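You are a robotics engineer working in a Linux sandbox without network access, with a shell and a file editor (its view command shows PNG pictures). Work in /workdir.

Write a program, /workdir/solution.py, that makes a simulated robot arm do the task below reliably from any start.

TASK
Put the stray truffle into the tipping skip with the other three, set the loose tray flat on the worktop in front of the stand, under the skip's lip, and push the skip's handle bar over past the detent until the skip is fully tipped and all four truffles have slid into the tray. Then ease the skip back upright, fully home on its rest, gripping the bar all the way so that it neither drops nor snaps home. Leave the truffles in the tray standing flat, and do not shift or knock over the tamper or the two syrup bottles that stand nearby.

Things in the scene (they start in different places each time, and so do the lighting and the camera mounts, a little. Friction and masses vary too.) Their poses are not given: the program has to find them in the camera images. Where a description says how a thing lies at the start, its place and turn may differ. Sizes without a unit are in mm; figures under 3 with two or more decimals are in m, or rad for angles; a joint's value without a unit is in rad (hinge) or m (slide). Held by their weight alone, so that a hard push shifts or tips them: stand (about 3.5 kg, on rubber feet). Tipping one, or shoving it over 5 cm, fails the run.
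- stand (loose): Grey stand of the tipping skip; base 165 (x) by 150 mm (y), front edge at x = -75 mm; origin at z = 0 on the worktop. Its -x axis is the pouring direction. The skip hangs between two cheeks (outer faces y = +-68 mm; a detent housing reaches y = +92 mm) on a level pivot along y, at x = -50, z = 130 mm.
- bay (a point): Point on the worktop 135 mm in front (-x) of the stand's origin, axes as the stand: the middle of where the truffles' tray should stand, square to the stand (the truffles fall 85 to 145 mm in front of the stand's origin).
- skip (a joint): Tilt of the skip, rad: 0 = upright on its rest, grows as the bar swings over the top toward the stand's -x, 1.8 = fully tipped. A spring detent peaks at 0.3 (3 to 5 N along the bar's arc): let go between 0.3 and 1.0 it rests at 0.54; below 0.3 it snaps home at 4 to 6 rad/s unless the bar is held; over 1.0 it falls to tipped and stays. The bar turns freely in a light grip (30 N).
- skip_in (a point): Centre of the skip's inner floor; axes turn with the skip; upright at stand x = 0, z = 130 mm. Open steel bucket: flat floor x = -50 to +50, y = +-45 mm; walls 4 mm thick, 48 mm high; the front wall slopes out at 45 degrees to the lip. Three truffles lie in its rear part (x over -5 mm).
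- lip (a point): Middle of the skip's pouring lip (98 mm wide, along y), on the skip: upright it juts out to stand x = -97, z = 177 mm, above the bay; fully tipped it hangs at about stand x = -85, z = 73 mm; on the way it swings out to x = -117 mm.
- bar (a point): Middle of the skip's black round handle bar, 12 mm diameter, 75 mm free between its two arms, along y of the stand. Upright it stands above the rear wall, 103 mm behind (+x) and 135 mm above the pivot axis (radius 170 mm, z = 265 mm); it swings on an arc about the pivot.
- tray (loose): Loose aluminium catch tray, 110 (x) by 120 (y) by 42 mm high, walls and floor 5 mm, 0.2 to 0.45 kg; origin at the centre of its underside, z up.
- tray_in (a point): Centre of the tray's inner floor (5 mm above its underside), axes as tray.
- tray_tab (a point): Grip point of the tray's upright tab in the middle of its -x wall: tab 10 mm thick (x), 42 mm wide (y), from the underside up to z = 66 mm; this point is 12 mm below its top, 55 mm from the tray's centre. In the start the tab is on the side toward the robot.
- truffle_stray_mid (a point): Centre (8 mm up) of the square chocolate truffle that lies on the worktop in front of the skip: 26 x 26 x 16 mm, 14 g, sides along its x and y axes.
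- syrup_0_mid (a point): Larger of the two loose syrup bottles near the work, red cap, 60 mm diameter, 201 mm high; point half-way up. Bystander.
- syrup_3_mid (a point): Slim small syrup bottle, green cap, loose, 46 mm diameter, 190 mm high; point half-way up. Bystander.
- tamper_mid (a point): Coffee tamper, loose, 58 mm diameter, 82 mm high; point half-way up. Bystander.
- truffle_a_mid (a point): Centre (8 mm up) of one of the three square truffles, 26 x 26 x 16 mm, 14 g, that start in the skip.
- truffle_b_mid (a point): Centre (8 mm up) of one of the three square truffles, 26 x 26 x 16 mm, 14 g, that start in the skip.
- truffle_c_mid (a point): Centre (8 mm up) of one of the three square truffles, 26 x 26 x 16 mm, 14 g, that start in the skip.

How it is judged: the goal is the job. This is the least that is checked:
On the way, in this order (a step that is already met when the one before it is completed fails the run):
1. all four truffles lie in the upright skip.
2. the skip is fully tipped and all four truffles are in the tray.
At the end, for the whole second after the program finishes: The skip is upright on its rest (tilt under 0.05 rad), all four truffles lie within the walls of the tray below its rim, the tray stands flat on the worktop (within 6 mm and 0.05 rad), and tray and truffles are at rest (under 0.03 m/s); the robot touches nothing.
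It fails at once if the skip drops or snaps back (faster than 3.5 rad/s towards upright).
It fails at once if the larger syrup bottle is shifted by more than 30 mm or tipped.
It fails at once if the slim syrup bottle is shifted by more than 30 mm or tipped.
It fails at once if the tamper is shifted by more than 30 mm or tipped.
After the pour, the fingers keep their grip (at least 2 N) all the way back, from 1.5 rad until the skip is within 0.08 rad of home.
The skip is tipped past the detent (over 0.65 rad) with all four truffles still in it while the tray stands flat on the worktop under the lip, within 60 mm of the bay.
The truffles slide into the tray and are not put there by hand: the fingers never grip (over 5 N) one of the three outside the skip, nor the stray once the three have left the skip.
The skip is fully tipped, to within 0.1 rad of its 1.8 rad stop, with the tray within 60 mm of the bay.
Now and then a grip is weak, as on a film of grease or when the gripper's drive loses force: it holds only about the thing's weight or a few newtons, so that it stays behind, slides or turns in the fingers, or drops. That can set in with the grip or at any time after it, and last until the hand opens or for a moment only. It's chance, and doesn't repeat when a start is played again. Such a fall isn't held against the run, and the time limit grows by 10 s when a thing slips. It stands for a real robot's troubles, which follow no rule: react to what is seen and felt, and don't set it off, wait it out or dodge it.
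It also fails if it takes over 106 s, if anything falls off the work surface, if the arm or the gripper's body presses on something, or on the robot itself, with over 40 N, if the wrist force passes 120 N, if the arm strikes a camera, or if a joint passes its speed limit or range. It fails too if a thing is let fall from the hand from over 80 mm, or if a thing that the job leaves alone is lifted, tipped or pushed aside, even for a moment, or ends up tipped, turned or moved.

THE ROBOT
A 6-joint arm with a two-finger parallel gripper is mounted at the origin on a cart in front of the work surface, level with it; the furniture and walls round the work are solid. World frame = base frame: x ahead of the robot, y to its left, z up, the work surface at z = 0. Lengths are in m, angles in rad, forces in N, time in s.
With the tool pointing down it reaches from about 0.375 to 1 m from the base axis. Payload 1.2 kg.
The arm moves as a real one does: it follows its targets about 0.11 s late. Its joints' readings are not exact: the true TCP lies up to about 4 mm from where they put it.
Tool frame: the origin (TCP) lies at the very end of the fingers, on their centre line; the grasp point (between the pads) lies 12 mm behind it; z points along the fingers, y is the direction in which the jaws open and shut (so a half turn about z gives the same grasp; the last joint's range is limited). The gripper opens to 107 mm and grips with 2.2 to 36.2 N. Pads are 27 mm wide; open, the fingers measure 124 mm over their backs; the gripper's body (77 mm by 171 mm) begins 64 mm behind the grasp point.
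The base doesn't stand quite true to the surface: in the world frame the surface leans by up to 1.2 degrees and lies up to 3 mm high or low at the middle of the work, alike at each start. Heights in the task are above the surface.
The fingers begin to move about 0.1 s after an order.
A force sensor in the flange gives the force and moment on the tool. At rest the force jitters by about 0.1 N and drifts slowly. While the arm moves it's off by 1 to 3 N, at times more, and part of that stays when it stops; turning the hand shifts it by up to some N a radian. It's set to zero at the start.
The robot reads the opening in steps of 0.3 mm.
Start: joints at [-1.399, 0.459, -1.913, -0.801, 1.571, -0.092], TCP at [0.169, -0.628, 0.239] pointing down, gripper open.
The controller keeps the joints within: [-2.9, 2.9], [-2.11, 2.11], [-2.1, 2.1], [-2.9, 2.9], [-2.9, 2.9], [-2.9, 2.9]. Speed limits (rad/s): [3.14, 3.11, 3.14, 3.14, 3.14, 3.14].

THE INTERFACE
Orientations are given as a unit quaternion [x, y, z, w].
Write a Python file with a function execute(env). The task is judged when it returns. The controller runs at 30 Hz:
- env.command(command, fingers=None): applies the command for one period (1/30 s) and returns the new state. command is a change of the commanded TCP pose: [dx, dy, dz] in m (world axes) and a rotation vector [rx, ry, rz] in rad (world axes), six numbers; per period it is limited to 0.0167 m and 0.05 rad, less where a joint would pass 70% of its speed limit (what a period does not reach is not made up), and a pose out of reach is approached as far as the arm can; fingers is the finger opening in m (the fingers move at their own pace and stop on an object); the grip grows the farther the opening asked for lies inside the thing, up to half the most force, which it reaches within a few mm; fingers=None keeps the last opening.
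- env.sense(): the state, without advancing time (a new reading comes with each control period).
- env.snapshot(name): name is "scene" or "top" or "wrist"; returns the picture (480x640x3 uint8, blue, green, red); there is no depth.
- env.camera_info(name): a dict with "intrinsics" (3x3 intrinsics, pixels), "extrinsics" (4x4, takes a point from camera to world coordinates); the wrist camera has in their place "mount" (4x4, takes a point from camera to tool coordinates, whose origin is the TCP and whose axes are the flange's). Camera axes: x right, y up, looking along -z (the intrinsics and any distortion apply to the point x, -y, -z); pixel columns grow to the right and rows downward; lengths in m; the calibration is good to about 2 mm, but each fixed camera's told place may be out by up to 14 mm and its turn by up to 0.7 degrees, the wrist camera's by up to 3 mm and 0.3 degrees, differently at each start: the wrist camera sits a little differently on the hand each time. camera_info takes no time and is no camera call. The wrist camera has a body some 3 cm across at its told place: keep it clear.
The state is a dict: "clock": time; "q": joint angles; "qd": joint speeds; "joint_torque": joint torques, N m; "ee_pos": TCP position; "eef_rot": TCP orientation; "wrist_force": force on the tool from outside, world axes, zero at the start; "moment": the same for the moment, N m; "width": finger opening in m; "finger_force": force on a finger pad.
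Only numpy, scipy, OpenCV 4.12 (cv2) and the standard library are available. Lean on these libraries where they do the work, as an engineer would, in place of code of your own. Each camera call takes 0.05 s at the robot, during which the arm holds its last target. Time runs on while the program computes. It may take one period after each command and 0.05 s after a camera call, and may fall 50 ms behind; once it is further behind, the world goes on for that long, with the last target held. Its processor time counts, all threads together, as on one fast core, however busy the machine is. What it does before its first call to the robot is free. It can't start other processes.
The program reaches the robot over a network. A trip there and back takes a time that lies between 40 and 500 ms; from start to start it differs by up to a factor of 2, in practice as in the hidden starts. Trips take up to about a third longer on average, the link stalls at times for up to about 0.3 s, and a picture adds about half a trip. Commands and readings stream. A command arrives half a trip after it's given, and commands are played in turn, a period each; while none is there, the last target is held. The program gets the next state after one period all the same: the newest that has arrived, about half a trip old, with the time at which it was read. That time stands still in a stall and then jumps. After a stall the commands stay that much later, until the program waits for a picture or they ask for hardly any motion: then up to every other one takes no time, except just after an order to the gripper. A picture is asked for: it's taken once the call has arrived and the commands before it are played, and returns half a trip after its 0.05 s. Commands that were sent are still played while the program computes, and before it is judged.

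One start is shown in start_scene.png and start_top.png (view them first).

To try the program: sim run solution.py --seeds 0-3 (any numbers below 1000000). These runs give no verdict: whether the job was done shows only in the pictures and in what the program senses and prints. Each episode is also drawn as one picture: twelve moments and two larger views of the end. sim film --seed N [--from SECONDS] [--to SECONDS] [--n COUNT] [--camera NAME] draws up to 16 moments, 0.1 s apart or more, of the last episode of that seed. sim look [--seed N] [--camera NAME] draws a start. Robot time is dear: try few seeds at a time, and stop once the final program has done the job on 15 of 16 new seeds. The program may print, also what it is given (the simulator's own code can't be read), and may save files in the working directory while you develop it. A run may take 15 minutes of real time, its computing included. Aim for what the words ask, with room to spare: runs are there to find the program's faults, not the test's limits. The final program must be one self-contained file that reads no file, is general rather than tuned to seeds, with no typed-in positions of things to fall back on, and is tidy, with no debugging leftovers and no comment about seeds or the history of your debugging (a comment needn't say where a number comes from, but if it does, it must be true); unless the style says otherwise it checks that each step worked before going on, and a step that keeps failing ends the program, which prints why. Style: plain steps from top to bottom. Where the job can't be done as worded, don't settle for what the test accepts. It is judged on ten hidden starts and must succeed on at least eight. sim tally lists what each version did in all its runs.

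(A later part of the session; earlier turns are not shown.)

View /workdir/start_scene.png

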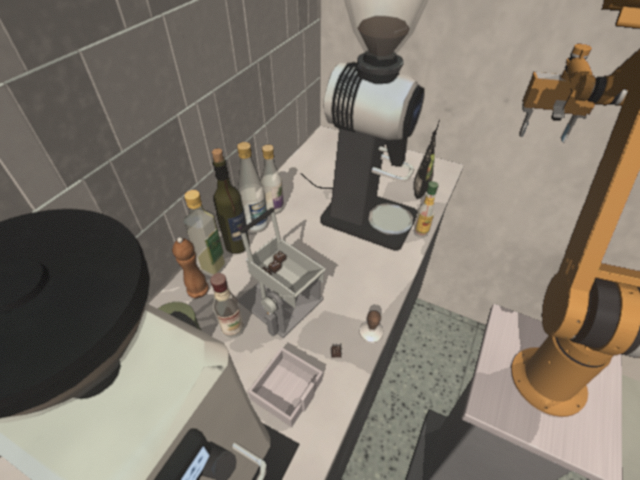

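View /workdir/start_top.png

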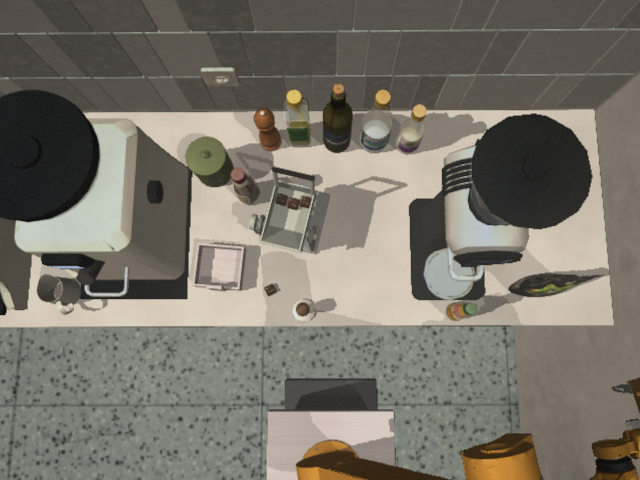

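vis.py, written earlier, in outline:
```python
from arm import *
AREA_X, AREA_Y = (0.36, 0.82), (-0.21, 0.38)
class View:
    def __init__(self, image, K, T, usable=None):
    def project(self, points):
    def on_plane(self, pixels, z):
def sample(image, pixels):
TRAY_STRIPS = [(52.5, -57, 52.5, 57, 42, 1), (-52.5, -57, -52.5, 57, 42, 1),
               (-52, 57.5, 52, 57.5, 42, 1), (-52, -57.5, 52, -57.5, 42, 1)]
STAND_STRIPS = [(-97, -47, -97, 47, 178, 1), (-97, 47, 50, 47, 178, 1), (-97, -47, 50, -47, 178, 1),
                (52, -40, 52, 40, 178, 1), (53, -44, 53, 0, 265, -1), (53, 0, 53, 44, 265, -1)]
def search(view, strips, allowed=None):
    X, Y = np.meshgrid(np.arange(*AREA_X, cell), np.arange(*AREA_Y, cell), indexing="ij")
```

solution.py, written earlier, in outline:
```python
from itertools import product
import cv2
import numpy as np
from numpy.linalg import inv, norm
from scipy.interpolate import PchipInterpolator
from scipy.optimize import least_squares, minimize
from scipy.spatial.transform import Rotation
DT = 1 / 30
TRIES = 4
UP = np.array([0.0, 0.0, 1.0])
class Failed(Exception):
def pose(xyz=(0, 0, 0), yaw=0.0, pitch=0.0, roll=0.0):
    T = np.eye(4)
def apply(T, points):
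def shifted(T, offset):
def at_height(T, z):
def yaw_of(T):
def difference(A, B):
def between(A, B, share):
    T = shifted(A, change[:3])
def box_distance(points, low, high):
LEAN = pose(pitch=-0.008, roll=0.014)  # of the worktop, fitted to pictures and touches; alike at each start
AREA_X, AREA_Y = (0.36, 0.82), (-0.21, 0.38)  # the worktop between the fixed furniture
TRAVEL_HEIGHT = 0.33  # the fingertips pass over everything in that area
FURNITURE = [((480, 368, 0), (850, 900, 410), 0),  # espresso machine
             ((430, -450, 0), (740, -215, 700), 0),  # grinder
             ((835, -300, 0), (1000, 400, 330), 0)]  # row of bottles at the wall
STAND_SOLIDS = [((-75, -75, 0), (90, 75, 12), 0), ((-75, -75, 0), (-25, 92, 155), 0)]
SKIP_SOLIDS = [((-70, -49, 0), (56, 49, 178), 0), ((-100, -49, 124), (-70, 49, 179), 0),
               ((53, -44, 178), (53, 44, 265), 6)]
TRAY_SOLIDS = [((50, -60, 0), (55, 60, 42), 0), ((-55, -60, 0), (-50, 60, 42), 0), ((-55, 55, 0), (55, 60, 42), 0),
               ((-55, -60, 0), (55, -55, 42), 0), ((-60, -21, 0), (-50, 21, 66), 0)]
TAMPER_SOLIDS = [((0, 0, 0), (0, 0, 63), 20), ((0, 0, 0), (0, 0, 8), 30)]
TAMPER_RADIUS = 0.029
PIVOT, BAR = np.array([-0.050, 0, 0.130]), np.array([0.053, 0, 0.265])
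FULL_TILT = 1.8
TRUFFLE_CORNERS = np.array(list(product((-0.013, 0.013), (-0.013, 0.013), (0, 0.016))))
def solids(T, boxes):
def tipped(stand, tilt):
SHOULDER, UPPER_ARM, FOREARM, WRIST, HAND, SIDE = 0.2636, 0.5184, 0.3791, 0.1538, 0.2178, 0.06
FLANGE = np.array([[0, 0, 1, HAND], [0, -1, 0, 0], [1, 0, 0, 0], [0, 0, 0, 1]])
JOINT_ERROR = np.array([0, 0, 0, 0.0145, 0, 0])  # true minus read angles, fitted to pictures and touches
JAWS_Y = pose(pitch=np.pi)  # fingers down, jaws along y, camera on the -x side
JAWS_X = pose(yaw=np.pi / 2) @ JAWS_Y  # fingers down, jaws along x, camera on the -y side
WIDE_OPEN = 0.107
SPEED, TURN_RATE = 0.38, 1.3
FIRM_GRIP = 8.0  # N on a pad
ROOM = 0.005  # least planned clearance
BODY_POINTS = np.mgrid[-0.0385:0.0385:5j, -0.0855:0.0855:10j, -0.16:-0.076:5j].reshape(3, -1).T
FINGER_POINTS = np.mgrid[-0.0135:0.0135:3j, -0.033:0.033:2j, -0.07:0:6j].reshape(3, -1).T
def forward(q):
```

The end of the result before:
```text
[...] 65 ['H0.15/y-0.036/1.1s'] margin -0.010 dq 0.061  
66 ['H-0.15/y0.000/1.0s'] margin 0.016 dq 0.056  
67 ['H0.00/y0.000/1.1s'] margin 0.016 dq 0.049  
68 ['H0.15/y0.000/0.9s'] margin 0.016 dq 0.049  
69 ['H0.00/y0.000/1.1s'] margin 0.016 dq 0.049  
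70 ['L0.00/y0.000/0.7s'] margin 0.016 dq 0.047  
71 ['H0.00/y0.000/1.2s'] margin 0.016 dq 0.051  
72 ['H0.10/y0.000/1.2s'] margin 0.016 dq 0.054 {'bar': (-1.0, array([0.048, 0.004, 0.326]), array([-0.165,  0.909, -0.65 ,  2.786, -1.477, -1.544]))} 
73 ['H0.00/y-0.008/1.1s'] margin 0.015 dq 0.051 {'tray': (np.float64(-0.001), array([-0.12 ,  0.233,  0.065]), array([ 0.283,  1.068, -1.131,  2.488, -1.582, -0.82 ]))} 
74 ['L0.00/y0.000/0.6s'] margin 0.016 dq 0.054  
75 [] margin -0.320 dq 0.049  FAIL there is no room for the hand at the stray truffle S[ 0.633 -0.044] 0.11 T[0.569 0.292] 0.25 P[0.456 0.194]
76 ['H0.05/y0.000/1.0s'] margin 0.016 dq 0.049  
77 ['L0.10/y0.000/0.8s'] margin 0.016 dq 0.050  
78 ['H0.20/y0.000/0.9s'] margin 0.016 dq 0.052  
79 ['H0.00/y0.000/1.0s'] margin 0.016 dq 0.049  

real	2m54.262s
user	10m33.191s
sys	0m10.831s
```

```bash
cd /workdir; for s in $(seq 48 99); do f=$(sim look --seed $s --camera top | awk '{print $2}'); cp $f top/$s.png; done
cat > t4.py <<'E'
from solution import *
import vis,pickle
np.set_printoptions(precision=3,suppress=True)
V=pickle.load(open('d/v_1825.pkl','rb'));ref=cv2.imread('top/0.png');sift=cv2.SIFT_create(contrastThreshold=.01)
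mask=np.zeros((480,640),'uint8');mask[60:165,200:440]=1;mask[190:335,400:640]=1;mask[250:335,:195]=1
k0,d0=sift.detectAndCompute(ref,mask);out={}
for s in range(100):
    im=cv2.imread(f'top/{s}.png');k,d=sift.detectAndCompute(im,None)
    M=[a for a,b in cv2.BFMatcher().knnMatch(d0,d,2) if a.distance<.8*b.distance]
    A,_=cv2.estimateAffinePartial2D(np.float32([k[a.trainIdx].pt for a in M]),np.float32([k0[a.queryIdx].pt for a in M]))
    im=cv2.warpAffine(im,A,(640,480),flags=cv2.INTER_CUBIC);v=View(im,V[0][2],shifted(V[0][3],(-.004,.003,0)))
    S=at_height(search(v,SKIP_STRIPS),.004);T=search(v,TRAY_STRIPS,S)
    B=[c for c in vis.brown_outlines(vis.View(im,V[0][2],V[0][3])) if box_distance(np.array(centroid(v.on_plane(c,pose(),0))),(.36,-.21),(.56,.36))<0]
    if len(B)!=2: continue
    B.sort(key=cv2.contourArea);R=S@pose((*centroid(v.on_plane(B[0],S,.008)),0),np.random.uniform(-.8,.8));P=S@pose((*centroid(v.on_plane(B[1],S,.06)),0))
    out[s]=(S,T,P,R);p=spot_of(S,P)[:2];g=tamper_gap((-.139,0,0),p)
    if g<.025 or R[1,3]<-.06: print(s,'S',S[:2,3],'%.2f'%yaw_of(S),'T',T[:2,3],'tamper',p,'gap %.3f'%g,'truffle',R[:2,3])
print(len(out));pickle.dump(out,open('d/lay.pkl','wb'))
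for i in range(4): a=np.array([o[i][:2,3] for o in out.values()]);print(a.min(0),a.max(0))
E
python3 t4.py
```

```text
1 S [ 0.603 -0.055] 0.04 T [0.463 0.258] tamper [-0.185  0.199] gap 0.110 truffle [ 0.415 -0.076]
3 S [0.638 0.088] 0.12 T [0.483 0.273] tamper [-0.182  0.069] gap -0.020 truffle [0.446 0.037]
12 S [0.64 0.05] -0.24 T [0.528 0.26 ] tamper [-0.231  0.017] gap 0.003 truffle [0.474 0.159]
13 S [ 0.66 -0.05] 0.16 T [0.593 0.198] tamper [-0.204  0.226] gap 0.137 truffle [ 0.462 -0.076]
16 S [0.64  0.073] -0.12 T [0.515 0.253] tamper [-0.238  0.084] gap 0.021 truffle [0.457 0.081]
21 S [ 0.655 -0.045] 0.28 T [0.615 0.16 ] tamper [-0.186  0.272] gap 0.183 truffle [ 0.469 -0.105]
22 S [ 0.625 -0.045] 0.28 T [0.598 0.253] tamper [-0.137  0.212] gap 0.123 truffle [ 0.443 -0.091]
23 S [0.65  0.065] -0.28 T [0.498 0.278] tamper [-0.222 -0.08 ] gap 0.006 truffle [0.464 0.152]
24 S [ 0.64  -0.082] 0.00 T [0.568 0.258] tamper [-0.221  0.28 ] gap 0.193 truffle [ 0.452 -0.073]
29 S [ 0.648 -0.015] -0.16 T [0.623 0.275] tamper [-0.221  0.105] gap 0.023 truffle [0.468 0.008]
30 S [0.618 0.07 ] 0.04 T [0.55  0.295] tamper [-0.199  0.11 ] gap 0.022 truffle [0.416 0.086]
35 S [ 0.628 -0.085] 0.12 T [0.585 0.275] tamper [-0.189  0.244] gap 0.155 truffle [ 0.441 -0.07 ]
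39 S [ 0.655 -0.072] 0.00 T [0.558 0.208] tamper [-0.239  0.247] gap 0.163 truffle [ 0.454 -0.089]
42 S [ 0.64 -0.07] 0.12 T [0.56  0.195] tamper [-0.172  0.251] gap 0.162 truffle [ 0.437 -0.063]
50 S [ 0.62  -0.005] 0.32 T [0.595 0.27 ] tamper [-0.13   0.269] gap 0.180 truffle [ 0.44  -0.066]
52 S [0.615 0.105] 0.28 T [0.485 0.29 ] tamper [-0.142  0.098] gap 0.009 truffle [0.433 0.027]
53 S [0.638 0.02 ] -0.20 T [0.56  0.283] tamper [-0.217  0.1  ] gap 0.017 truffle [0.434 0.02 ]
56 S [ 0.645 -0.032] 0.16 T [0.503 0.188] tamper [-0.208  0.111] gap 0.024 truffle [ 0.452 -0.039]
60 S [ 0.628 -0.022] 0.28 T [0.545 0.263] tamper [-0.141  0.254] gap 0.165 truffle [ 0.452 -0.108]
73 S [ 0.673 -0.04 ] 0.32 T [0.613 0.24 ] tamper [-0.164  0.325] gap 0.236 truffle [ 0.514 -0.141]
74 S [ 0.658 -0.045] 0.12 T [0.503 0.26 ] tamper [-0.19   0.194] gap 0.105 truffle [ 0.46 -0.07]
77 S [ 0.645 -0.095] -0.16 T [0.605 0.155] tamper [-0.245  0.217] gap 0.137 truffle [ 0.453 -0.072]
80 S [ 0.638 -0.067] 0.04 T [0.573 0.25 ] tamper [-0.218  0.251] gap 0.164 truffle [ 0.44  -0.083]
83 S [ 0.655 -0.082] -0.16 T [0.578 0.25 ] tamper [-0.24   0.199] gap 0.118 truffle [ 0.47  -0.084]
86 S [0.64  0.088] -0.08 T [0.51  0.275] tamper [-0.212 -0.007] gap -0.016 truffle [0.461 0.163]
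87 S [ 0.653 -0.092] 0.00 T [0.538 0.208] tamper [-0.248  0.274] gap 0.192 truffle [ 0.453 -0.111]
96
[ 0.603 -0.095] [0.673 0.105]
[0.463 0.153] [0.63 0.3 ]
[0.396 0.023] [0.451 0.28 ]
[ 0.409 -0.141] [0.514 0.174]
```

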